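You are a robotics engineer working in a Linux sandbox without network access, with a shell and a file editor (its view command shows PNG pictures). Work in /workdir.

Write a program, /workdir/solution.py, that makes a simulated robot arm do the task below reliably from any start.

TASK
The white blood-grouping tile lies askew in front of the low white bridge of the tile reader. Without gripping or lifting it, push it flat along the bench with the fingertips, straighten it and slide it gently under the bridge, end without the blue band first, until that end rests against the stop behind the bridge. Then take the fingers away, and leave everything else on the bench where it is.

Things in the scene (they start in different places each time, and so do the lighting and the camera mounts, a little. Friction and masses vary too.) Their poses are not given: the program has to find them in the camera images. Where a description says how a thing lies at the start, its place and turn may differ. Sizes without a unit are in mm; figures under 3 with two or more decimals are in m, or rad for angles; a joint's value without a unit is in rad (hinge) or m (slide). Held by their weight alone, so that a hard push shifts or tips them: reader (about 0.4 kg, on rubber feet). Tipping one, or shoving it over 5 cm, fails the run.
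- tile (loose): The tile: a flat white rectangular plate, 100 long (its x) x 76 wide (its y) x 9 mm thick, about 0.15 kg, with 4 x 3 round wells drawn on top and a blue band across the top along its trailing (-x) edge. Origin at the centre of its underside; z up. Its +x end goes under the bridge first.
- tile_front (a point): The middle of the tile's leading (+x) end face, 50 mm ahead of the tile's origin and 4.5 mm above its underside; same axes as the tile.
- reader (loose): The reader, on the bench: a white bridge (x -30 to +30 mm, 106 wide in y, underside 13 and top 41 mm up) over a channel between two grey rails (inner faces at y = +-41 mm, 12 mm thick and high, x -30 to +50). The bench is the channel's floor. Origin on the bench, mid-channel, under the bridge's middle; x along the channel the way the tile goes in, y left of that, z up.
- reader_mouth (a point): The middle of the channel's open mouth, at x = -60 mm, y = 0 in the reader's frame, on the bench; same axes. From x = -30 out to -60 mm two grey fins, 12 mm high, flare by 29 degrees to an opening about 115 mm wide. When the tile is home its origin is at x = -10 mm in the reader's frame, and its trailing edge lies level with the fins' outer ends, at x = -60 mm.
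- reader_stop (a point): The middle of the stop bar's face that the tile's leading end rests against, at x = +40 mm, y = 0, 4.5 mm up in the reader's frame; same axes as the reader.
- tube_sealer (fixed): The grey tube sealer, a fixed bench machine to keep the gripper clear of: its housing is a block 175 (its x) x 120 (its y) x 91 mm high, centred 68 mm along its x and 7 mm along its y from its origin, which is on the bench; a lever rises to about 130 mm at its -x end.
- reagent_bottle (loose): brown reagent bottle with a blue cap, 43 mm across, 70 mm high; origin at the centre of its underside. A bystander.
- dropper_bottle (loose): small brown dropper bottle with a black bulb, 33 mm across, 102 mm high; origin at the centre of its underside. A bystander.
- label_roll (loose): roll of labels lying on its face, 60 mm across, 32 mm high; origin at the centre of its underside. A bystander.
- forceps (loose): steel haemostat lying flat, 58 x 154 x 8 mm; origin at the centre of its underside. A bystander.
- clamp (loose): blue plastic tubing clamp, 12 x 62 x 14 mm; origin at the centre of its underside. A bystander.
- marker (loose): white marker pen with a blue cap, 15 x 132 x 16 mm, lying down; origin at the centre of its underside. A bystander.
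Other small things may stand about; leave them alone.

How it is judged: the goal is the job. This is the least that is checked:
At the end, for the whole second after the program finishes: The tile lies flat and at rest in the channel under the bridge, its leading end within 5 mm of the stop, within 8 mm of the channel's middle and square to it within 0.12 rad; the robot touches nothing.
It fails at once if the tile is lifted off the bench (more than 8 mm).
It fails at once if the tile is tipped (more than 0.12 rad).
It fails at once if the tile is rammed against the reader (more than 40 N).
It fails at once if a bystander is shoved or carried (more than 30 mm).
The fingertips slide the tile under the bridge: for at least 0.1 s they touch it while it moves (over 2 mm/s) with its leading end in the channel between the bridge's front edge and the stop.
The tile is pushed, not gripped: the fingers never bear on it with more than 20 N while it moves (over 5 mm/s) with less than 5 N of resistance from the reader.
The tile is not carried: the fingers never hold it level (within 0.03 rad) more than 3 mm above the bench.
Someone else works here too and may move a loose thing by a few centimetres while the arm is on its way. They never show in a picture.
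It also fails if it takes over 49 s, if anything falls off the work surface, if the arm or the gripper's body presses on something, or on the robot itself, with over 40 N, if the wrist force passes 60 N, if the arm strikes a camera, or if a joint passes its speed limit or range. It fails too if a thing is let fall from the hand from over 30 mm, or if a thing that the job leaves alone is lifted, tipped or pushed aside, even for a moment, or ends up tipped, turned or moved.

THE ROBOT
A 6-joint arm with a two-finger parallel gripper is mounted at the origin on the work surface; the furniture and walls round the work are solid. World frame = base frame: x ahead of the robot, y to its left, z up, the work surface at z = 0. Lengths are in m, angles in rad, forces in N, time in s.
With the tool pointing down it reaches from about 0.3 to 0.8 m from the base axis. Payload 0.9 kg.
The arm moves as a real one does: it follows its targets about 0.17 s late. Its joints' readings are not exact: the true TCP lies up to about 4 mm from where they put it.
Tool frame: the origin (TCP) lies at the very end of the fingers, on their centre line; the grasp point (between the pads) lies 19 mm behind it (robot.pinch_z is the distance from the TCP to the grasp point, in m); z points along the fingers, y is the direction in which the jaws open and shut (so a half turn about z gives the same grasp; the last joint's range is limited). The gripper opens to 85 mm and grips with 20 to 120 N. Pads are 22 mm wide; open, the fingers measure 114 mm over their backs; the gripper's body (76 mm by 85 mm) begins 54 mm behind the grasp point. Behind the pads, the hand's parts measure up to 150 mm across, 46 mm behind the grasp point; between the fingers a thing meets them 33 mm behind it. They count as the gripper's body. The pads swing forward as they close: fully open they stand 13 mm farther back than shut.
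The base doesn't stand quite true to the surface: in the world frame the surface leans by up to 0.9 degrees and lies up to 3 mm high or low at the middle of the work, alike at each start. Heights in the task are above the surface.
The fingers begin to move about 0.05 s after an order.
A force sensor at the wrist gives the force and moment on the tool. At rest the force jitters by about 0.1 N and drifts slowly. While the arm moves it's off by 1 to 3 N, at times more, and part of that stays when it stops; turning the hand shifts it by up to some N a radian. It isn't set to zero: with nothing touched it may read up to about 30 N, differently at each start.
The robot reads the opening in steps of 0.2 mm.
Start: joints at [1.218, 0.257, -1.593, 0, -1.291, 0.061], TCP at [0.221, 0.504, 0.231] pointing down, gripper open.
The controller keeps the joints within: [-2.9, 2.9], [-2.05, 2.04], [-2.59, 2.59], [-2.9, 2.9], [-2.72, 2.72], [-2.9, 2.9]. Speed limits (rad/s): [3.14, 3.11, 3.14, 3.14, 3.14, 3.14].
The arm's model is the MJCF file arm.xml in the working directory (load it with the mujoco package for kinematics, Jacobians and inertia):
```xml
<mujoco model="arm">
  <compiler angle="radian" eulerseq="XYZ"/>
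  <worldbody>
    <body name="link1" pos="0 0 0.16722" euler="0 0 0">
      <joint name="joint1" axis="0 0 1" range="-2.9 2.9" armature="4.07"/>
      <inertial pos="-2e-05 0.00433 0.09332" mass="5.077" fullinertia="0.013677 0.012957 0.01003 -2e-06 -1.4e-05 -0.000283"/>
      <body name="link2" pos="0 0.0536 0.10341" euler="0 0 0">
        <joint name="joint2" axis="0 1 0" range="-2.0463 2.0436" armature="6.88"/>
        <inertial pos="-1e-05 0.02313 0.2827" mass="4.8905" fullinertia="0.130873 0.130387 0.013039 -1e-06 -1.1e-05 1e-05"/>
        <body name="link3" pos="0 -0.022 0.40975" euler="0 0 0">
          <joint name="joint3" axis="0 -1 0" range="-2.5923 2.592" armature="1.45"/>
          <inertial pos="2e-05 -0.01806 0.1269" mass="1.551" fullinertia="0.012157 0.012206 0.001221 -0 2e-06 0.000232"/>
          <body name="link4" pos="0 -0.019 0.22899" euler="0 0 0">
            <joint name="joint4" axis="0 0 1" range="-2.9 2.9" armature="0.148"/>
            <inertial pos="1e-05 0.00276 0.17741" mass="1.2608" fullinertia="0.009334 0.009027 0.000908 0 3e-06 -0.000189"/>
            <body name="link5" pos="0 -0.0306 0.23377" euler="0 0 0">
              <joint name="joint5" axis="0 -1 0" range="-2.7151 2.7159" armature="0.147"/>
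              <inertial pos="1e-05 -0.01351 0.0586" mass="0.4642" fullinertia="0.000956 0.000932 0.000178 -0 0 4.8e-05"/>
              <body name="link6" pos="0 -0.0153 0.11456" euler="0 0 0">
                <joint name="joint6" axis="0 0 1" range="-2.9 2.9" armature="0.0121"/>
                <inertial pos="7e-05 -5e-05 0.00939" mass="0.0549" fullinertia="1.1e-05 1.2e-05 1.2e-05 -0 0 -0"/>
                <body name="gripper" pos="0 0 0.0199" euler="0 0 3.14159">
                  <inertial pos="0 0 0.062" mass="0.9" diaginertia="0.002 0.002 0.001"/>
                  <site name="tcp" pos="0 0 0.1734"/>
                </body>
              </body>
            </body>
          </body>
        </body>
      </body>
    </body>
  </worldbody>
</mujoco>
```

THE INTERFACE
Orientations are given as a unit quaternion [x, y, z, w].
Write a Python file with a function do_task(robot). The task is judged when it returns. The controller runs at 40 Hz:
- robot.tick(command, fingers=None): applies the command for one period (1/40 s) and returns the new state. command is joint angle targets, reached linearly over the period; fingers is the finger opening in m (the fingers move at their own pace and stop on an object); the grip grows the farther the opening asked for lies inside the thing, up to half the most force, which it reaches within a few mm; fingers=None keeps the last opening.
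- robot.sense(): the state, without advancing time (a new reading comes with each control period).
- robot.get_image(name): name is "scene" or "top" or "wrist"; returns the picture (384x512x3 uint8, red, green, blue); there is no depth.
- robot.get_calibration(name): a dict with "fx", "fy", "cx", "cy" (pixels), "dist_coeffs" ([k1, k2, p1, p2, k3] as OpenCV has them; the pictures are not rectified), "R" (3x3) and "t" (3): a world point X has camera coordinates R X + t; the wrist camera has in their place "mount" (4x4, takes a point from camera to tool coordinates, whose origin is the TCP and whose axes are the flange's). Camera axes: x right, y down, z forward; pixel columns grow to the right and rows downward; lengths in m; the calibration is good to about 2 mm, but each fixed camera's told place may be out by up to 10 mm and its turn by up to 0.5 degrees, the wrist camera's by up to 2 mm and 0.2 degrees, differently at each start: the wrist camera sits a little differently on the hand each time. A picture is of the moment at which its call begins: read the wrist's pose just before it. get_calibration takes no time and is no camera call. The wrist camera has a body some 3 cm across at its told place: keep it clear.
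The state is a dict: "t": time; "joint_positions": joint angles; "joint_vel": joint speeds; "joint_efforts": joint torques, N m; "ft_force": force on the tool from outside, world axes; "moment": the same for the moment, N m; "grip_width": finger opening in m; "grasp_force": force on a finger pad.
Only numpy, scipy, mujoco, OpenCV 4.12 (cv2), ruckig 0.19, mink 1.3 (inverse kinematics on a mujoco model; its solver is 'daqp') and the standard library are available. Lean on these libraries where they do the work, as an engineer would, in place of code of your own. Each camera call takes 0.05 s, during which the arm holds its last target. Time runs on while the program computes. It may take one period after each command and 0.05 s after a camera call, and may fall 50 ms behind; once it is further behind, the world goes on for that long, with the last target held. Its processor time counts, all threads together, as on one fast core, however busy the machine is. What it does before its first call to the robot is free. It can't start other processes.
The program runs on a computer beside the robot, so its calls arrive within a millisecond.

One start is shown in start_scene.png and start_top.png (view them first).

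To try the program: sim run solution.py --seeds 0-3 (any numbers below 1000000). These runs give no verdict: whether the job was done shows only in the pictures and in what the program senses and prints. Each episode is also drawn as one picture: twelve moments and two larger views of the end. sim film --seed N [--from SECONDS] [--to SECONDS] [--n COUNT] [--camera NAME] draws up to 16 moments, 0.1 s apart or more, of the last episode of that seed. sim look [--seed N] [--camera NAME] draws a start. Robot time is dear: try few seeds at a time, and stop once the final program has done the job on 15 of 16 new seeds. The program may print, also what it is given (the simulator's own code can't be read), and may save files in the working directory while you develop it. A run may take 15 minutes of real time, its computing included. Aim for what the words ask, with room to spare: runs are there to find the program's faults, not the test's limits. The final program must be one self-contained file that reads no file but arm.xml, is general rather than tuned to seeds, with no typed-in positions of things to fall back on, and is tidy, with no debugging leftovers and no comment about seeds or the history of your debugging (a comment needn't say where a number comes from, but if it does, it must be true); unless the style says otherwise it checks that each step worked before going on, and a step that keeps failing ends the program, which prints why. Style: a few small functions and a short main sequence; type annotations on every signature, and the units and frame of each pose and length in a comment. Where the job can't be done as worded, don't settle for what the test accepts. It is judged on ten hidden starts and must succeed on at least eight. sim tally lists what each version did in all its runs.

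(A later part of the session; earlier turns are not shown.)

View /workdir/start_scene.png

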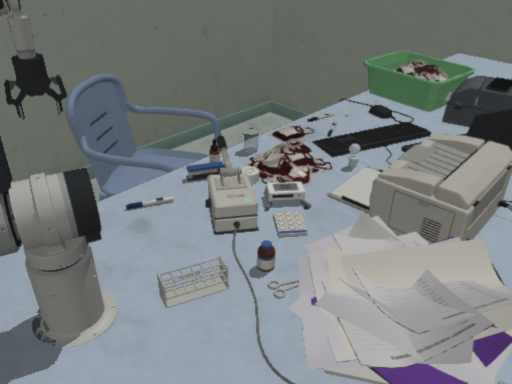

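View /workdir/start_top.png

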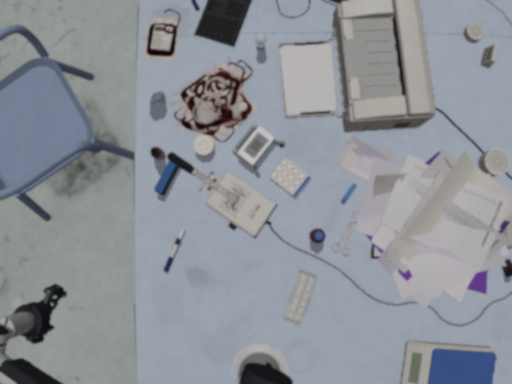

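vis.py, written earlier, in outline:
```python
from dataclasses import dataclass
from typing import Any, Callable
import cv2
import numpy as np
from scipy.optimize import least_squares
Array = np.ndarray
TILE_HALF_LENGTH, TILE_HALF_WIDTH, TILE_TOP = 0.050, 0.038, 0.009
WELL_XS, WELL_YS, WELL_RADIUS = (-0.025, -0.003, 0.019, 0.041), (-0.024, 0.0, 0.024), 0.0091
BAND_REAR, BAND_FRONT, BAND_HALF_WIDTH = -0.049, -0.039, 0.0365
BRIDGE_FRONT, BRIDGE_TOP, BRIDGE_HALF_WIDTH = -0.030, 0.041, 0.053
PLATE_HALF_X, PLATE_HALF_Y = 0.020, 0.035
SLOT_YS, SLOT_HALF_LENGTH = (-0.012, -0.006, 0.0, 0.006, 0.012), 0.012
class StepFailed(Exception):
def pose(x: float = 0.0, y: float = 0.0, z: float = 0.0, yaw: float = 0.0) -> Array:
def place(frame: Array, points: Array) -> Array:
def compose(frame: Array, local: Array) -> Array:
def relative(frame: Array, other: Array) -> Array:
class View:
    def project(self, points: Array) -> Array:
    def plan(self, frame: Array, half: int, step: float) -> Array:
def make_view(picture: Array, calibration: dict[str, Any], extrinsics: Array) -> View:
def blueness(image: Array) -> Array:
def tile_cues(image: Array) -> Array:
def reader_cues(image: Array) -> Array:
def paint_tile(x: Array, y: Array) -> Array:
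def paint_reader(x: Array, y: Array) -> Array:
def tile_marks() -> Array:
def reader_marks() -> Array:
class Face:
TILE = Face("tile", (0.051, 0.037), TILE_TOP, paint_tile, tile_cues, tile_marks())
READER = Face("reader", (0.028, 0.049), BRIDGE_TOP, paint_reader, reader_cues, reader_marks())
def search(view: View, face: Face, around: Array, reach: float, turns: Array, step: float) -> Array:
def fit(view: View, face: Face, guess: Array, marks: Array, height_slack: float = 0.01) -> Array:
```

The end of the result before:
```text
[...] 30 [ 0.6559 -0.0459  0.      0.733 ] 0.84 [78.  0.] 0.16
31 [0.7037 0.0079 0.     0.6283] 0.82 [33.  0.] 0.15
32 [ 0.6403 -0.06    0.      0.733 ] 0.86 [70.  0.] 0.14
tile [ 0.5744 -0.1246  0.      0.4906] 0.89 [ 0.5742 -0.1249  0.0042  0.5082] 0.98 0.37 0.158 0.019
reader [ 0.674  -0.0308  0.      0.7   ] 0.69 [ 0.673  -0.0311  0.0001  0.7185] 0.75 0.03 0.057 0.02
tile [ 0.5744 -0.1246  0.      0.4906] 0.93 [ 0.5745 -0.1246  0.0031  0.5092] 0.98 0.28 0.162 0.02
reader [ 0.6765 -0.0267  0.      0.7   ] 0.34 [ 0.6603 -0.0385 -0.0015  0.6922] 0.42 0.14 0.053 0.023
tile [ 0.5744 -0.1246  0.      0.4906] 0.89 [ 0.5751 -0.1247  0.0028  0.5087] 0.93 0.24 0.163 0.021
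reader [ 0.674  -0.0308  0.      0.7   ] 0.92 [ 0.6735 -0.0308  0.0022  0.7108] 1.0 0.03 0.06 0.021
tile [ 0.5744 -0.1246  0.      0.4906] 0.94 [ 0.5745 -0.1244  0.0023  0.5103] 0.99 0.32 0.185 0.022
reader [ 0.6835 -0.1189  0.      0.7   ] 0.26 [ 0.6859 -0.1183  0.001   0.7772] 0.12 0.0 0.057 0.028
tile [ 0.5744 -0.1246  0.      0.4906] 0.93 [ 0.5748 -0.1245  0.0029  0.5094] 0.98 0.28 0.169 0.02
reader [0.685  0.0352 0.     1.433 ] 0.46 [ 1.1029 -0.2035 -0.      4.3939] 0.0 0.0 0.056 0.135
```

```bash
cd /workdir; cat > t2.py <<'E'
from vis import *
import pickle
np.set_printoptions(precision=5,suppress=True,linewidth=150)
o=pickle.load(open('d/p_265997.pkl','rb')); c=o['wc']
V=[make_view(im,c,np.linalg.inv(T@c['mount'])[:3]) for T,im in o['w']]
g=pose(.5745,-.1246,.0025,.5095)
cen=np.array([(a,b,.009) for a in WELL_XS for b in WELL_YS]); th=np.linspace(0,2*np.pi,48,endpoint=False); U=np.c_[np.cos(th),np.sin(th),0*th]
rr=np.arange(.007,.0115,.00005); PX=[]
for v in V:
    px=[];R=[]
    for cc in cen:
        p=v.project(place(g,cc+U[:,None]*rr[:,None])); s=cv2.remap(v.image[...,0],p.astype('f4'),None,cv2.INTER_CUBIC)
        r=rr[s.argmin(1)]; x=least_squares(lambda x:x[0]+U[:,:2]@x[1:]-r,[.009,0,0],loss='cauchy',f_scale=.0002).x
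        px.append(v.project(place(g,cc+[x[1],x[2],0]))); R.append(x[0])
    PX.append(px); print(np.median(R))
def f(x):
    P=np.array([(.008+i*x[4],j*x[5],.009) for i in(-1.5,-.5,.5,1.5) for j in(-1,0,1)])
    return np.concatenate([(v.project(place(x[:4],P))-px).ravel() for v,px in zip(V,PX)])
r=least_squares(f,[*g,.022,.024],loss='soft_l1',f_scale=.3); print(r.x,np.median(abs(r.fun)))
g=r.x[:4]
for k in(1,3):
    v=V[k]
    xs=np.arange(-.056,.056,.0005)
    for nm,P in(('x',lambda s,t:np.stack([s,t,s*0+.009],-1)),('y',lambda s,t:np.stack([t,s,s*0+.009],-1))):
      for ts in ([.012,-.012,.0125,-.0125],) if nm=='x' else ([.03,.008,-.014,.0305],[-.044,-.043,-.045]):
        S,T=np.meshgrid(xs,ts); s=np.exp(cv2.remap(v.image[...,0],v.project(place(g,P(S,T))).astype('f4'),None,cv2.INTER_CUBIC)).mean(0)
        m=(abs(xs)>.0465)&(abs(xs)<.054)|(xs>-.0415)&(xs<-.036) if nm=='x' else (abs(xs)>.034)&(abs(xs)<.041)
        print(k,nm,' '.join(f'{a*1000:.1f}:{b:.0f}' for a,b in zip(xs[m],s[m])))
E
python t2.py
```

```text
0.008693666551107971
0.008764348448462736
0.008819338613636929
0.00875039206420114
0.008746070735405155
[ 0.57471 -0.12458  0.00203  0.50991  0.02208  0.02403] 0.1470436464923779
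1 x -53.5:142 -53.0:142 -52.5:141 -52.0:141 -51.5:141 -51.0:141 -50.5:140 -50.0:136 -49.5:127 -49.0:116 -48.5:100 -48.0:87 -47.5:74 -47.0:68 -41.5:63 -41.0:69 -40.5:78 -40.0:91 -39.5:110 -39.0:128 -38.5:147 -38.0:158 -37.5:167 -37.0:171 -36.5:171 46.5:215 47.0:213 47.5:207 48.0:199 48.5:190 49.0:183 49.5:180 50.0:179 50.5:179 51.0:180 51.5:180 52.0:180 52.5:181 53.0:181 53.5:181
1 y -41.0:184 -40.5:184 -40.0:183 -39.5:182 -39.0:182 -38.5:183 -38.0:187 -37.5:193 -37.0:201 -36.5:208 -36.0:212 -35.5:215 -35.0:216 -34.5:216 34.0:199 34.5:198 35.0:198 35.5:197 36.0:194 36.5:189 37.0:181 37.5:174 38.0:169 38.5:167 39.0:167 39.5:168 40.0:168 40.5:169
1 y -41.0:145 -40.5:146 -40.0:148 -39.5:150 -39.0:151 -38.5:152 -38.0:153 -37.5:147 -37.0:139 -36.5:124 -36.0:107 -35.5:92 -35.0:79 -34.5:72 34.0:59 34.5:63 35.0:71 35.5:83 36.0:98 36.5:113 37.0:125 37.5:130 38.0:134 38.5:135 39.0:137 39.5:138 40.0:139 40.5:139
3 x -53.5:139 -53.0:137 -52.5:135 -52.0:133 -51.5:132 -51.0:129 -50.5:126 -50.0:120 -49.5:112 -49.0:99 -48.5:85 -48.0:72 -47.5:62 -47.0:57 -41.5:57 -41.0:60 -40.5:67 -40.0:81 -39.5:99 -39.0:125 -38.5:144 -38.0:163 -37.5:171 -37.0:177 -36.5:178 46.5:217 47.0:215 47.5:212 48.0:203 48.5:193 49.0:185 49.5:180 50.0:180 50.5:181 51.0:181 51.5:181 52.0:181 52.5:181 53.0:181 53.5:181
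3 y -41.0:185 -40.5:185 -40.0:185 -39.5:184 -39.0:183 -38.5:183 -38.0:184 -37.5:189 -37.0:197 -36.5:206 -36.0:212 -35.5:216 -35.0:217 -34.5:217 34.0:199 34.5:199 35.0:199 35.5:199 36.0:198 36.5:195 37.0:189 37.5:183 38.0:179 38.5:177 39.0:178 39.5:179 40.0:180 40.5:180
3 y -41.0:186 -40.5:185 -40.0:185 -39.5:185 -39.0:184 -38.5:181 -38.0:175 -37.5:166 -37.0:153 -36.5:133 -36.0:111 -35.5:91 -35.0:76 -34.5:66 34.0:48 34.5:49 35.0:53 35.5:62 36.0:75 36.5:92 37.0:105 37.5:114 38.0:117 38.5:119 39.0:119 39.5:120 40.0:120 40.5:119
```

```bash
cd /workdir; cat > solution.py <<'E'
"""Slide the blood-grouping tile under the reader's bridge with the fingertips.

The top camera says roughly where the reader is; the wrist camera then measures reader and tile.
Two fingertips, held apart, push on the tile's trailing edge and steer it into the channel.

Units are m, rad, N and s. A pose is [x, y, z, yaw], in the world frame unless said otherwise.
The hand always points down; its pose is the TCP's, and its x axis is the way it pushes.
"""
from dataclasses import dataclass
from typing import Any, Callable

import cv2
import mink
import mujoco
import numpy as np
import ruckig
from scipy.optimize import least_squares, lsq_linear

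Array = np.ndarray
cv2.setNumThreads(1)

# The tile (m, tile frame). The markings were measured in wrist pictures.
TILE_HALF_LENGTH, TILE_HALF_WIDTH, TILE_TOP = 0.050, 0.038, 0.009
WELL_XS, WELL_YS, WELL_RADIUS = (-0.025, -0.003, 0.019, 0.041), (-0.024, 0.0, 0.024), 0.00875
BAND_REAR, BAND_FRONT, BAND_HALF_WIDTH = -0.049, -0.0393, 0.0365

# The reader (m, reader frame). The grey plate on the bridge was measured in wrist pictures.
MOUTH_X, BRIDGE_X, STOP_X = -0.060, -0.030, 0.040
BRIDGE_TOP, CHANNEL_HALF_WIDTH, FIN_SLOPE = 0.041, 0.041, np.tan(np.radians(29))
PLATE_HALF_X, PLATE_HALF_Y = 0.020, 0.035
SLOT_YS, SLOT_HALF_LENGTH = (-0.012, -0.006, 0.0, 0.006, 0.012), 0.012
HOME_X = STOP_X - TILE_HALF_LENGTH  # the tile's origin when it rests against the stop

# The hand (m).
OPEN, PUSH_OPENING = 0.085, 0.056
TIP_SETBACK = {OPEN: 0.013, PUSH_OPENING: 0.0046}  # fingertips behind the TCP, by opening
PUSH_OFFSET = TILE_HALF_LENGTH + 0.011  # TCP to tile origin when the pads touch the trailing edge
TIP_HEIGHT = 0.0035  # fingertips above the bench while pushing
SURVEY_X, SURVEY_HEIGHT = -0.100, 0.130  # TCP in the reader frame; the camera sees reader and tile

# Pushes under which the tile stays seated on both fingertips.
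MAX_DRIFT = 0.4  # sideways over forward travel
MAX_LEVER = 0.026  # m, line of the push off the middle of the trailing edge
FRICTION_RADIUS = np.hypot(TILE_HALF_LENGTH, TILE_HALF_WIDTH)  # m, as if it stood on its corners
STRIDE = 0.005  # m of travel between pictures

PERIOD = 1 / 40  # s
FAST, NEAR, SLOW, CREEP = 0.45, 0.10, 0.03, 0.005  # m/s
MAX_STROKES, LAST_STROKE_TIME = 5, 35.0  # no stroke begins after this many, or this many s


class StepFailed(Exception):
    """A step did not work; the message says why."""


# ---------------------------------------------------------------- poses

def pose(x: float = 0.0, y: float = 0.0, z: float = 0.0, yaw: float = 0.0) -> Array:
    return np.array([x, y, z, yaw])


def place(frame: Array, points: Array) -> Array:
    """Points (..., 3) given in `frame`, expressed in that frame's parent."""
    c, s = np.cos(frame[3]), np.sin(frame[3])
    return points @ np.array([[c, s, 0], [-s, c, 0], [0, 0, 1]]) + frame[:3]


def compose(frame: Array, local: Array) -> Array:
    """A pose given in `frame`, expressed in that frame's parent."""
    return np.append(place(frame, local[:3]), frame[3] + local[3])


def relative(frame: Array, other: Array) -> Array:
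    """The pose `other` expressed in `frame`; both are given in the same parent."""
    turn = (other[3] - frame[3] + np.pi) % (2 * np.pi) - np.pi
    return np.append(place(pose(yaw=-frame[3]), other[:3] - frame[:3]), turn)


def at_height(p: Array, z: float) -> Array:
    return pose(p[0], p[1], z, p[3])


# ---------------------------------------------------------------- vision

class View:
    """One picture with its camera model; `extrinsics` (3x4, m) takes world points to the camera."""

    def __init__(self, picture: Array, calibration: dict[str, Any], extrinsics: Array) -> None:
        c = calibration
        self.intrinsics = np.array([[c["fx"], 0, c["cx"]], [0, c["fy"], c["cy"]], [0, 0, 1]])
        self.distortion = np.asarray(c["dist_coeffs"], float)
        self.extrinsics = extrinsics
        # In log RGB a marking has the same contrast in light and in shadow.
        self.image = cv2.GaussianBlur(np.log(picture.astype(np.float32) + 10), (0, 0), 0.6)

    def project(self, points: Array) -> Array:
        """Pixels (..., 2) of world points (..., 3)."""
        rays = points.reshape(-1, 3) @ self.extrinsics[:, :3].T + self.extrinsics[:, 3]
        pixels, _ = cv2.projectPoints(rays, np.zeros(3), np.zeros(3), self.intrinsics, self.distortion)
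        return pixels.reshape(*points.shape[:-1], 2)

    def flatten(self, frame: Array, half: int, cell: float) -> Array:
        """The picture laid on the xy plane of the world pose `frame`: columns along x, rows along y,
        `half` cells of `cell` m to each side of its origin."""
        axes = place(pose(yaw=frame[3]), cell * np.eye(3)[:2])
        cell_to_world = np.vstack([np.column_stack([*axes, frame[:3] - half * axes.sum(axis=0)]), [0, 0, 1]])
        maps = cv2.initUndistortRectifyMap(self.intrinsics, self.distortion, np.linalg.inv(self.extrinsics @ cell_to_world),
                                           np.eye(3), (2 * half + 1,) * 2, cv2.CV_32FC1)
        return cv2.remap(self.image, *maps, cv2.INTER_LINEAR, borderMode=cv2.BORDER_REPLICATE)


def paint_tile(x: Array, y: Array) -> Array:
    """Log RGB, white being 0, of the tile from above at x, y (m, tile frame)."""
    rim = np.min([abs(np.hypot(x - a, y - b) - WELL_RADIUS) for a in WELL_XS for b in WELL_YS], axis=0) < 0.0005
    band = (x > BAND_REAR) & (x < BAND_FRONT) & (abs(y) < BAND_HALF_WIDTH)
    return -0.5 * rim[..., None] - band[..., None] * np.array([1.0, 0.6, 0.1])


def paint_reader(x: Array, y: Array) -> Array:
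    """Log RGB, white being 0, of the reader from above at x, y (m, reader frame)."""
    plate = (abs(x) < PLATE_HALF_X) & (abs(y) < PLATE_HALF_Y)
    slots = (abs(x) < SLOT_HALF_LENGTH) & (np.min([abs(y - b) for b in SLOT_YS], axis=0) < 0.001)
    fins = (x > MOUTH_X) & (x < BRIDGE_X) & (abs(abs(y) - half_gap(x) - 0.005) < 0.007)
    bench = (abs(x) > -BRIDGE_X) | (abs(y) > CHANNEL_HALF_WIDTH + 0.012)
    return -(0.5 * plate + 0.7 * slots + 0.4 * fins + 0.15 * bench)[..., None] * np.ones(3)


def half_gap(x: Array) -> Array:
    """Half the free width (m) between the rails or fins at x (m, reader frame)."""
    return CHANNEL_HALF_WIDTH + FIN_SLOPE * np.maximum(BRIDGE_X - x, 0)


def tile_cues(image: Array) -> Array:
    """Thin dark lines and strong blue, as two channels."""
    lines = cv2.morphologyEx(image[..., 0], cv2.MORPH_BLACKHAT, np.ones((3, 3), np.uint8)) / 0.15
    blue = (image[..., 2] - image[..., 0] - 0.3) / 0.3
    return cv2.GaussianBlur(np.clip(np.dstack([lines, blue]), 0, 1), (0, 0), 0.8)


def reader_cues(image: Array) -> Array:
    """Brightness, less its slow changes."""
    return image[..., 0] - cv2.GaussianBlur(image[..., 0], (0, 0), 8)


def tile_marks() -> Array:
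    turns = np.linspace(0, 2 * np.pi, 12, endpoint=False)
    wells = [(a + WELL_RADIUS * np.cos(t), b + WELL_RADIUS * np.sin(t), t, 1)
             for a in WELL_XS for b in WELL_YS for t in turns]
    return np.array(wells + [(BAND_FRONT, y, 0, 0) for y in np.linspace(-0.032, 0.032, 17)])


def reader_marks() -> Array:
    ends = [(s * PLATE_HALF_X, y, (1 - s) * np.pi / 2, 0) for s in (-1, 1) for y in np.linspace(-0.032, 0.032, 25)]
    sides = [(x, s * PLATE_HALF_Y, s * np.pi / 2, 0) for s in (-1, 1) for x in np.linspace(-0.017, 0.017, 13)]
    slots = [(x, y, np.pi / 2, 1) for y in SLOT_YS for x in np.linspace(-0.009, 0.009, 5)]
    return np.array(ends + sides + slots)


@dataclass
class Look:
    """What a thing looks like from above. Lengths in m, in the thing's frame."""
    name: str
    half_size: tuple[float, float]
    height: float  # of the marked face
    paint: Callable[[Array, Array], Array]
    cues: Callable[[Array], Array]
    marks: Array  # rows: x, y, direction across the mark (rad), 1 if a dark line or 0 if a dark-to-light edge


TILE = Look("tile", (0.051, 0.037), TILE_TOP, paint_tile, tile_cues, tile_marks())
READER = Look("reader", (0.060, 0.066), BRIDGE_TOP, paint_reader, reader_cues, reader_marks())


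def search(view: View, look: Look, around: Array, reach: float, turns: Array, cell: float) -> Array:
    """Rough world pose of the best template match within `reach` m of the world pose `around`,
    trying `turns` (rad) from its yaw, on a grid of `cell` m."""
    nx, ny = (round(h / cell) for h in look.half_size)
    fine = look.paint(*np.meshgrid(*((np.arange(8 * n + 4) - 4 * n - 1.5) * cell / 4 for n in (nx, ny))))
    template = look.cues(cv2.resize(fine.astype(np.float32), None, fx=0.25, fy=0.25, interpolation=cv2.INTER_AREA))
    half = round(reach / cell) + max(nx, ny)
    matches = []
    for turn in turns:
        frame = compose(around, pose(yaw=turn))
        cues = look.cues(view.flatten(frame + pose(z=look.height), half, cell))
        _, score, _, (col, row) = cv2.minMaxLoc(cv2.matchTemplate(cues, template, cv2.TM_CCOEFF_NORMED))
        matches.append((score, compose(frame, pose((col + nx - half) * cell, (row + ny - half) * cell))))
    search.matches = matches #DBG
    return max(matches, key=lambda match: match[0])[1]


def trace_marks(view: View, points: Array, across: Array, is_line: Array, span: int) -> tuple[Array, Array]:
    """Look for each mark up to `span` quarter millimetres to either side of its world point.
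    Returns its pixel, and the unit vector across it in the picture (zero if it isn't seen)."""
    offsets = np.arange(-span - 6, span + 7) * 0.00025
    pixels = view.project(points[:, None] + across[:, None] * offsets[:, None])
    shade = cv2.remap(view.image[..., 0], pixels.astype(np.float32), None, cv2.INTER_CUBIC, borderMode=cv2.BORDER_REPLICATE)
    line = np.minimum(shade[:, :-12], shade[:, 12:]) - shade[:, 6:-6]
    contrast = np.where(is_line[:, None], line, shade[:, 8:-4] - shade[:, 4:-8])
    normals = pixels[:, -1] - pixels[:, 0]
    normals *= ((contrast.max(axis=1) > 0.03) / np.linalg.norm(normals, axis=1))[:, None]
    return pixels[np.arange(len(points)), contrast.argmax(axis=1) + 6], normals


def fit(view: View, look: Look, guess: Array, marks: Array) -> Array:
    """Exact world pose, found by laying `marks` on the picture from a `guess` good to about 3 mm."""
    points = np.column_stack([marks[:, :2], np.full(len(marks), look.height)])
    across = np.column_stack([np.cos(marks[:, 2]), np.sin(marks[:, 2]), np.zeros(len(marks))])

    def misses(p: Array) -> Array:
        """Pixels by which each mark is off, then a weak pull toward the guessed height."""
        return np.append(((view.project(place(p, points)) - pixels) * normals).sum(axis=1), (p[2] - guess[2]) / 0.005)

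    found = guess
    for span in (14, 10, 8):
        pixels, normals = trace_marks(view, place(found, points), place(pose(yaw=found[3]), across), marks[:, 3] > 0, span)
        found = least_squares(misses, found, loss="soft_l1", f_scale=0.3, x_scale=[1, 1, 5, 30], ftol=1e-3, max_nfev=8).x
    share = np.mean(normals.any(axis=1) & (abs(misses(found)[:-1]) < 0.8))
    fit.share = share #DBG
    if share < 0.75 or abs(found[2] - guess[2]) > 0.015:
        raise StepFailed(f"the {look.name} is not where it was expected ({share:.0%} of its markings fit)")
    return found


def fit_tile(view: View, guess: Array, reader: Array) -> Array:
    """Exact world pose of the tile, from those of its marks that the bridge does not hide."""
    marks_x = place(relative(reader, guess), TILE.marks[:, :3] * [1, 1, 0])[:, 0]
    marks = TILE.marks[marks_x < BRIDGE_X - 0.006]
    if len(marks) < 15:
        raise StepFailed("too little of the tile shows in front of the bridge")
    return fit(view, TILE, guess, marks)


def find_tile(view: View, guess: Array, reader: Array) -> Array:
    """Exact world pose of the tile: at `guess`, or wherever near it the tile has gone."""
    try:
        return fit_tile(view, guess, reader)
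    except StepFailed:
        return fit_tile(view, search(view, TILE, guess, 0.08, np.radians(np.arange(-48, 49, 3)), 0.0015), reader)


# ---------------------------------------------------------------- the arm

class Arm:
    """Straight moves of the downward hand. `target` is the world pose last asked for."""

    def __init__(self, robot: Any) -> None:
        self.robot = robot
        model = mujoco.MjModel.from_xml_path("arm.xml")
        self.sensed, self.asked = mink.Configuration(model), mink.Configuration(model)
        self.task = mink.FrameTask("tcp", "site", position_cost=1.0, orientation_cost=0.3)
        self.limits = [mink.ConfigurationLimit(model)]
        self.opening = OPEN
        self.target = self.hand()
        self.asked.update(self.sensed.q)

    def tool(self) -> Array:
        """4x4 tool-to-world transform, as the joints read."""
        self.sensed.update(self.robot.sense()["joint_positions"])
        return self.sensed.get_transform_frame_to_world("tcp", "site").as_matrix()

    def hand(self) -> Array:
        """World pose of the hand, as the joints read."""
        tool = self.tool()
        return np.append(tool[:3, 3], np.arctan2(tool[1, 0], tool[0, 0]))

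    def force(self) -> Array:
        """Force on the tool (N, world axes), with the sensor's offset in it."""
        return np.array(self.robot.sense()["ft_force"])

    def view(self) -> View:
        calibration = self.robot.get_calibration("wrist")
        extrinsics = np.linalg.inv(self.tool() @ calibration["mount"])[:3]
        picture = self.robot.get_image("wrist")
        REC.append((self.robot.sense()["t"], extrinsics, picture)) #DBG
        return View(picture, calibration, extrinsics)

    def step(self, target: Array) -> None:
        """Ask for the world pose `target` for one control period."""
        down = mink.SO3.from_rpy_radians(np.pi, 0.0, target[3])
        self.task.set_target(mink.SE3.from_rotation_and_translation(down, target[:3]))
        for _ in range(2):
            velocity = mink.solve_ik(self.asked, [self.task], PERIOD, "daqp", damping=1e-6, limits=self.limits)
            self.asked.integrate_inplace(velocity, PERIOD)
        if np.linalg.norm(self.task.compute_error(self.asked)) > 0.003:
            raise StepFailed("the work lies out of the arm's reach")
        self.target = target
        self.robot.tick(self.asked.q, self.opening)
        LOG.append(np.r_[self.robot.sense()["t"], target, self.hand(), self.force()]) #DBG

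    def hold(self, seconds: float = 0.35) -> Array:
        """Let the arm catch up with its target; returns the force it then feels (N, world axes)."""
        forces = []
        for _ in range(round(seconds / PERIOD)):
            self.step(self.target)
            forces.append(self.force())
        return np.mean(forces[-4:], axis=0)

    def move(self, goal: Array, speed: float, until: Callable[[], bool] = lambda: False) -> bool:
        """Go straight to the world pose `goal`. Returns True if `until` came true and ended the move."""
        plan, path = ruckig.InputParameter(4), ruckig.Trajectory(4)
        plan.current_position = self.target
        plan.target_position = np.append(goal[:3], self.target[3] + relative(self.target, goal)[3])
        plan.max_velocity, plan.max_acceleration, plan.max_jerk = [speed] * 3 + [1.2], [0.9] * 3 + [4.0], [6.0] * 3 + [30.0]
        plan.synchronization = ruckig.Synchronization.Phase
        ruckig.Ruckig(4).calculate(plan, path)
        for t in np.arange(PERIOD, path.duration + PERIOD, PERIOD):
            self.step(np.array(path.at_time(min(t, path.duration))[0]))
            if until():
                return True
        return False

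    def move_gently(self, goal: Array, speed: float, rest_force: Array, limit: float = 6.0) -> None:
        """Like `move`, but gives up once the force is `limit` N away from `rest_force`."""
        if self.move(goal, speed, lambda: np.linalg.norm(self.force() - rest_force) > limit):
            raise StepFailed("the hand met resistance")


# ---------------------------------------------------------------- steering

def plan_push(tile: Array) -> Array:
    """Poses of the tile (reader frame), a stride apart, that line it up with the channel from `tile`.

    Each stride has a drift and a lever; by quasi-static sliding these set how the tile turns.
    """
    n = max(round((HOME_X - tile[0]) / STRIDE), 1)
    total = np.tril(np.ones((n, n))) * STRIDE
    drift, lever = np.hstack([MAX_DRIFT * np.eye(n), np.zeros((n, n))]), np.hstack([np.zeros((n, n)), MAX_LEVER * np.eye(n)])
    curvature = -(TILE_HALF_LENGTH * drift + lever) / FRICTION_RADIUS ** 2
    # y and yaw after each stride are affine in the drifts and levers, each scaled to -1..1.
    x = tile[0] + total.sum(axis=1)
    yaw_gain = total @ curvature
    y_free, y_gain = tile[1] + (x - tile[0]) * tile[3], total @ (drift + yaw_gain - curvature * STRIDE / 2)
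    weight = np.interp(x + TILE_HALF_LENGTH, [MOUTH_X, BRIDGE_X - 0.005], [0.0, 1.0]) ** 2 / 0.001
    rows, wanted = [np.eye(2 * n)], [np.zeros(2 * n)]
    for ahead, share in ((TILE_HALF_LENGTH, 1.0), (0.0, 0.3)):  # keep the front, and less so the middle, on the axis
        rows.append(share * weight[:, None] * (y_gain + ahead * yaw_gain))
        wanted.append(-share * weight * (y_free + ahead * tile[3]))
    controls = lsq_linear(np.vstack(rows), np.concatenate(wanted), bounds=(-1, 1), method="bvls").x
    return np.column_stack([x, y_free + y_gain @ controls, np.full(n, tile[2]), tile[3] + yaw_gain @ controls])


def clearance(path: Array) -> float:
    """Least gap (m) between the tile's leading corners and the fins or rails along `path` (reader frame)."""
    front = np.array([[TILE_HALF_LENGTH, side * TILE_HALF_WIDTH, 0] for side in (-1, 1)])
    x, y, _ = np.vstack([place(p, front) for p in path]).T
    return float(np.min((half_gap(x) - abs(y))[x > MOUTH_X]))


# ---------------------------------------------------------------- the steps

def spot_reader(robot: Any) -> Array:
    """Rough world pose of the reader, searched for in the top picture over the arm's reach ahead."""
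    c = robot.get_calibration("top")
    view = View(robot.get_image("top"), c, np.column_stack([c["R"], c["t"]]))
    return search(view, READER, pose(x=0.5), 0.35, np.radians(np.arange(-180, 180, 6)), 0.003)


def survey(arm: Arm, reader: Array, tile: Array | None) -> tuple[Array, Array]:
    """Look down on the channel's mouth; returns the world poses of reader and tile, given the last known."""
    for _ in range(3):
        arm.move(compose(reader, pose(SURVEY_X, z=max(SURVEY_HEIGHT, arm.target[2] - reader[2]))), FAST)
        arm.opening = OPEN
        arm.move(at_height(arm.target, reader[2] + SURVEY_HEIGHT), FAST)
        arm.hold()
        view = arm.view()
        rough = search(view, READER, reader, 0.07, np.radians(np.arange(-30, 31, 3)), 0.0015)
        if np.linalg.norm(rough[:2] - reader[:2]) < 0.02:
            reader = fit(view, READER, rough, READER.marks)
            dbg(arm, "reader", reader, fit.share) #DBG
            before_mouth = compose(reader, pose(MOUTH_X - 1.5 * TILE_HALF_LENGTH))
            return reader, find_tile(view, before_mouth if tile is None else tile, reader)
        reader = rough  # too far off centre to be sure that all of it shows
    raise StepFailed("the wrist camera does not find the reader")


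def land(arm: Arm, reader: Array, tile: Array, spot: Array, opening: float) -> tuple[Array, Array]:
    """Lower the fingertips to pushing height at `spot` (tile frame), feeling for the bench.
    Returns the tile's world pose and the force felt at rest (N, world axes)."""
    spot = at_height(spot, -TIP_SETBACK[opening])
    arm.opening = opening
    arm.move(at_height(compose(tile, spot), arm.target[2]), FAST)
    for height, speed in ((0.050, 2 * NEAR), (0.020, NEAR)):
        before = tile
        arm.move_gently(compose(tile, spot + pose(z=height)), speed, arm.hold(0.2), limit=10.0)
        rest_force = arm.hold()
        tile = find_tile(arm.view(), tile, reader)
        dbg(arm, "land", tile, fit.share) #DBG
        if np.linalg.norm(tile[:2] - before[:2]) > 0.004:
            raise StepFailed("the tile was moved while the hand came down")
    arm.move(compose(tile, spot + pose(z=0.020)), SLOW)
    arm.move_gently(compose(tile, spot + pose(z=0.005)), SLOW, rest_force)
    rest_force = arm.hold()
    if not arm.move(compose(tile, spot - pose(z=0.006)), CREEP, lambda: arm.force()[2] - rest_force[2] > 2.5):
        raise StepFailed("the fingertips did not find the bench")
    dbg(arm, "touch", relative(tile, arm.hand()) - spot, arm.target[2] - arm.hand()[2]) #DBG
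    arm.move(at_height(arm.target, arm.hand()[2] + TIP_HEIGHT), SLOW)
    return tile, arm.hold()


def shift_sideways(arm: Arm, reader: Array, tile: Array) -> None:
    """Bring the tile's front toward the channel's axis with the inside of one wide-open finger."""
    tile, rest_force = land(arm, reader, tile, pose(), OPEN)
    _, y, _, yaw = relative(reader, tile)
    shift = -(y + TILE_HALF_LENGTH * np.sin(yaw)) / np.cos(yaw)
    slack = np.sign(shift) * (OPEN / 2 - TILE_HALF_WIDTH)
    arm.move_gently(compose(arm.target, pose(y=shift + slack)), SLOW, rest_force)
    arm.move(compose(arm.target, pose(y=-slack)), SLOW)


def push_in(arm: Arm, reader: Array, tile: Array) -> Array:
    """Steer the tile into the channel and ease it up to the stop; returns its expected world pose."""
    tile, rest_force = land(arm, reader, tile, pose(-PUSH_OFFSET - 0.006), PUSH_OPENING)
    arm.move_gently(at_height(compose(tile, pose(-PUSH_OFFSET)), arm.target[2]), SLOW, rest_force)
    arm.hold(0.2)
    seat = relative(arm.hand(), tile)  # the tile in the hand's frame
    while (local := relative(reader, compose(arm.target, seat * [1, 1, 1, 0])))[0] < HOME_X - 0.012:
        stride = relative(local, plan_push(local)[0])
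        start, goal = arm.target, compose(compose(arm.target, seat * [1, 1, 1, 0]), stride)
        goal = compose(goal, -seat * [1, 1, 1, 0])
        for share in np.linspace(0, 1, 7)[1:]:
            arm.step(start + share * (goal - start))
            if np.linalg.norm(arm.force() - rest_force) > 6.0:
                raise StepFailed("the tile jammed")
        if local[0] + TILE_HALF_LENGTH < 0.010:  # farther in, the bridge hides too much of it
            hand = arm.hand()
            seat = relative(hand, fit_tile(arm.view(), compose(hand, seat), reader))
            dbg(arm, "push", relative(reader, compose(hand, seat)), seat, fit.share, place(pose(yaw=-reader[3]), arm.force() - rest_force)) #DBG
            if abs(seat[1]) > 0.010 or abs(seat[3]) > 0.15:
                raise StepFailed("the tile slipped off the fingertips")
    ease_to_stop(arm, at_height(compose(reader, pose(HOME_X - seat[0], -seat[1])), arm.target[2]), rest_force)
    return compose(arm.hand(), seat)


def ease_to_stop(arm: Arm, home: Array, rest_force: Array) -> None:
    """Creep on until the stop is felt, at most a little past the hand's world pose `home`."""
    arm.move_gently(compose(home, pose(-0.004)), SLOW / 2, rest_force)
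    sliding_force = arm.hold()
    backward = place(pose(yaw=home[3]), np.array([-1.0, 0, 0]))
    felt = arm.move(compose(home, pose(0.002)), CREEP / 2, lambda: (arm.force() - sliding_force) @ backward > 1.2)
    dbg(arm, "stop", felt, relative(home, arm.hand()), relative(home, arm.target)) #DBG
    arm.move(compose(at_height(arm.hand(), home[2]), pose(-0.004)), SLOW)


def is_home(tile: Array) -> bool:
    """Whether the tile (reader frame) lies square in the channel, against the stop."""
    return abs(tile[0] - HOME_X) < 0.002 and abs(tile[1]) < 0.005 and abs(tile[3]) < 0.08


def slide_tile_home(arm: Arm) -> None:
    reader, tile = spot_reader(arm.robot), None
    dbg(arm, "top", reader, max(m[0] for m in search.matches)) #DBG
    trouble = "it does not lie against the stop"
    for stroke in range(MAX_STROKES + 1):
        reader, tile = survey(arm, reader, tile)
        local = relative(reader, tile)
        dbg(arm, "survey", tile, local, fit.share, clearance(plan_push(local))) #DBG
        if is_home(local):
            return
        if stroke == MAX_STROKES or arm.robot.sense()["t"] > LAST_STROKE_TIME:
            break
        try:
            if local[0] + TILE_HALF_LENGTH < BRIDGE_X and clearance(plan_push(local)) < 0:
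                shift_sideways(arm, reader, tile)
            else:
                tile = push_in(arm, reader, tile)
        except StepFailed as failure:
            trouble = str(failure)
            print(f"Looking again: {trouble}.")
        arm.move(at_height(arm.target, reader[2] + SURVEY_HEIGHT), 2 * NEAR)
    raise StepFailed(f"the tile could not be brought home: {trouble}")


def do_task(robot: Any) -> None:
    try:
        slide_tile_home(Arm(robot))
        print("The tile rests against the stop.")
    except StepFailed as failure:
        print(f"Stopped: {failure}.")
    import pickle; pickle.dump((LOG, REC, robot.get_calibration("wrist")), open("d/r_%.4f.pkl" % robot.get_calibration("top")["t"][0], "wb")); print("%.4f" % robot.get_calibration("top")["t"][0]) #DBG
LOG, REC = [], [] #DBG
def dbg(arm, *a): print("%.1f" % arm.robot.sense()["t"], *[np.array2string(x * 1000, precision=1, suppress_small=True) if isinstance(x, np.ndarray) else (round(float(x), 4) if isinstance(x, float) else x) for x in a]) #DBG
E
cat > t3.py <<'E'
from solution import *
import pickle,time
np.set_printoptions(precision=4,suppress=True,linewidth=200)
o=pickle.load(open('d/p_265997.pkl','rb')); c=o['top'][0]
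for i in list(range(1,7))+list(range(9,33)):
    im=cv2.imread(f'pics/look_{i}.png'); v=View(im[...,::-1],c,np.column_stack([c['R'],c['t']]))
    t=time.time(); r=search(v,READER,pose(.5,0),.35,np.radians(np.arange(-180,180,6)),.003)
    m=search.matches
    print(i,r,round(max(s for s,p in m),2),'other place',round(max(s for s,p in m if np.linalg.norm(p[:2]-r[:2])>.03),2),'flip',round(max(s for s,p in m if abs(relative(r,p)[3])>1),2),round(time.time()-t,2))
c=o['wc']
for T,im in o['w'][:3]:
    v=View(im,c,np.linalg.inv(T@c['mount'])[:3])
    for F,g in((TILE,pose(.57,-.11,0,.7)),(READER,pose(.67,-.04,0,.7))):
        r=search(v,F,g,.07,np.radians(np.arange(-42,43,3)),.0015)
        try: print(F.name,r,round(max(s for s,p in search.matches),2),fit(v,F,r,F.marks),fit.share)
        except StepFailed as e: print(e)
for x in(-.12,-.14,-.16):
  print(x)
  for y in(0,.01,.02,.03,.04):
    t=time.time(); print(y,np.round([clearance(plan_push(pose(x,y,0,a)))*1000 for a in np.arange(-.5,.51,.1)],1),(time.time()-t)/11)
print(plan_push(pose(-.14,.01,0,.3)))
E
python t3.py
```

```text
1 [ 0.6716 -0.083   0.      0.6283] 0.64 other place 0.59 flip 0.59 0.34
2 [ 0.6871 -0.0433  0.      0.8378] 0.67 other place 0.64 flip 0.63 0.36
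3 [ 0.422 -0.207  0.     0.   ] 0.69 other place 0.51 flip 0.69 0.37
4 [ 0.4489 -0.2311  0.      1.885 ] 0.6 other place 0.6 flip 0.6 0.31
5 [ 0.3856 -0.1991  0.     -0.1047] 0.59 other place 0.59 flip 0.58 0.32
6 [ 0.3866 -0.1662  0.     -0.4189] 0.61 other place 0.59 flip 0.59 0.31
9 [ 0.3279  0.1789  0.     -0.3142] 0.6 other place 0.59 flip 0.6 0.34
10 [ 0.6736 -0.0296  0.      0.6283] 0.68 other place 0.65 flip 0.65 0.36
11 [ 0.3733 -0.2074  0.     -0.5236] 0.59 other place 0.59 flip 0.59 0.34
12 [0.8152 0.2443 0.     1.6755] 0.61 other place 0.59 flip 0.59 0.32
13 [ 0.4073 -0.1492  0.     -0.4189] 0.62 other place 0.6 flip 0.61 0.32
14 [ 0.3306 -0.3137  0.      1.885 ] 0.59 other place 0.59 flip 0.58 0.29
15 [ 0.404  -0.174   0.     -3.1416] 0.63 other place 0.62 flip 0.62 0.38
16 [ 0.7294 -0.0299  0.      0.6283] 0.62 other place 0.6 flip 0.6 0.39
17 [ 0.3867 -0.1886  0.     -0.733 ] 0.64 other place 0.62 flip 0.64 0.39
18 [ 0.425  -0.219   0.     -3.1416] 0.67 other place 0.55 flip 0.64 0.38
19 [ 0.3185  0.1599  0.     -0.3142] 0.6 other place 0.59 flip 0.59 0.37
20 [ 0.6641 -0.0702  0.      0.733 ] 0.61 other place 0.59 flip 0.58 0.33
21 [ 0.6621 -0.1159  0.      0.6283] 0.67 other place 0.58 flip 0.6 0.41
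22 [ 0.6396 -0.0543  0.      0.6283] 0.66 other place 0.61 flip 0.61 0.36
23 [ 0.4196 -0.1505  0.     -0.3142] 0.58 other place 0.52 flip 0.58 0.4
24 [ 0.43   -0.1415  0.      2.9322] 0.67 other place 0.58 flip 0.65 0.41
25 [ 0.3906 -0.1514  0.      3.0369] 0.58 other place 0.56 flip 0.57 0.4
26 [ 0.3988 -0.1658  0.     -0.3142] 0.58 other place 0.55 flip 0.57 0.3
27 [ 0.4315 -0.161   0.      0.6283] 0.6 other place 0.59 flip 0.59 0.38
28 [ 0.3222  0.1881  0.     -0.2094] 0.56 other place 0.54 flip 0.55 0.35
29 [ 0.6786 -0.0519  0.      0.6283] 0.64 other place 0.58 flip 0.58 0.39
30 [ 0.412  -0.1963  0.      0.1047] 0.65 other place 0.56 flip 0.64 0.33
31 [ 0.428  -0.1577  0.      0.733 ] 0.64 other place 0.59 flip 0.63 0.35
32 [ 0.6389 -0.0585  0.      0.6283] 0.68 other place 0.59 flip 0.62 0.33
tile [ 0.5744 -0.1246  0.      0.4906] 0.9 [ 0.5743 -0.1249  0.0043  0.5086] 0.968944099378882
reader [ 0.6735 -0.0306  0.      0.7524] 0.35 [ 0.673  -0.0311  0.0003  0.7182] 0.7524752475247525
tile [ 0.5744 -0.1246  0.      0.4906] 0.94 [ 0.5746 -0.1245  0.0033  0.5097] 0.9875776397515528
the reader is not where it was expected (8% of its markings fit)
tile [ 0.5744 -0.1246  0.      0.4906] 0.89 [ 0.5752 -0.1246  0.0031  0.5092] 0.9006211180124224
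reader [ 0.674  -0.0308  0.      0.7   ] 0.52 [ 0.6735 -0.0308  0.0023  0.7115] 1.0
-0.12
0 [-18.6  -9.6  -1.    3.    3.    3.    3.    3.   -1.   -9.6 -18.6] 0.0020766041495583272
0.01 [ -8.1   0.9   3.    3.    3.    3.    2.9  -2.7 -11.1 -20.7 -30.7] 0.0020062923431396484
0.02 [  1.    3.    3.    3.    3.    2.3  -5.3 -13.5 -22.7 -31.6 -42. ] 0.0020529140125621448
0.03 [  2.9   2.9   2.9   2.8  -1.5  -8.  -16.1 -24.2 -34.1 -43.1 -52. ] 0.002514037218960849
0.04 [  2.9   2.9  -2.2  -7.2 -11.5 -19.3 -27.2 -35.5 -45.1 -54.7 -64.4] 0.0027790069580078125
-0.14
0 [-14.6  -3.9   2.9   3.    3.    3.    3.    3.    2.9  -3.9 -14.6] 0.0023135271939364347
0.01 [ -3.7   2.9   3.    3.    3.    3.    3.    2.9  -4.3 -14.7 -26.1] 0.0022333968769420276
0.02 [  2.9   3.    3.    3.    3.    3.    3.   -5.1 -15.4 -25.4 -37.4] 0.00243919545953924
0.03 [  3.    3.    3.    3.    3.    2.9  -6.6 -16.1 -26.4 -36.9 -48.3] 0.0024393471804532137
0.04 [  2.9   2.9   2.9   2.9   0.1  -9.7 -19.1 -28.1 -37.1 -48.8 -59.3] 0.003245418721979315
-0.16
0 [-7.1  2.9  3.   3.   3.   3.   3.   3.   3.   2.9 -7.1] 0.002210833809592507
0.01 [  2.6   3.    3.    3.    3.    3.    3.    3.    3.   -5.8 -18.3] 0.002207127484408292
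0.02 [  3.    3.    3.    3.    3.    3.    3.    2.9  -5.6 -17.5 -29.8] 0.002446738156405362
0.03 [  3.    3.    3.    3.    3.    3.    2.9  -6.  -17.4 -29.4 -40.3] 0.002604809674349698
0.04 [  3.    3.    3.    3.    2.9   2.9  -6.3 -18.1 -29.2 -40.7 -51.9] 0.002690943804654208
[[-0.135   0.0134  0.      0.2417]
 [-0.13    0.0164  0.      0.1834]
 [-0.125   0.0192  0.      0.1251]
 [-0.12    0.0217  0.      0.0667]
 [-0.115   0.0228  0.      0.0224]
 [-0.11    0.0209  0.      0.0148]
 [-0.105   0.0189  0.      0.0072]
 [-0.1     0.017   0.     -0.0004]
 [-0.095   0.0149  0.     -0.008 ]
 [-0.09    0.0129  0.     -0.0156]
 [-0.085   0.0108  0.     -0.0233]
 [-0.08    0.0086  0.     -0.0309]
 [-0.075   0.0065  0.     -0.0385]
 [-0.07    0.0043  0.     -0.0461]
 [-0.065   0.0021  0.     -0.0368]
 [-0.06    0.0012  0.     -0.0232]
 [-0.055   0.0007  0.     -0.0138]
 [-0.05    0.0004  0.     -0.008 ]
 [-0.045   0.0002  0.     -0.0046]
 [-0.04    0.0001  0.     -0.0027]
 [-0.035   0.0001  0.     -0.0015]
 [-0.03    0.      0.     -0.0009]
 [-0.025   0.      0.     -0.0005]
 [-0.02    0.      0.     -0.0003]
 [-0.015   0.      0.     -0.0002]
 [-0.01    0.      0.     -0.0001]]
```

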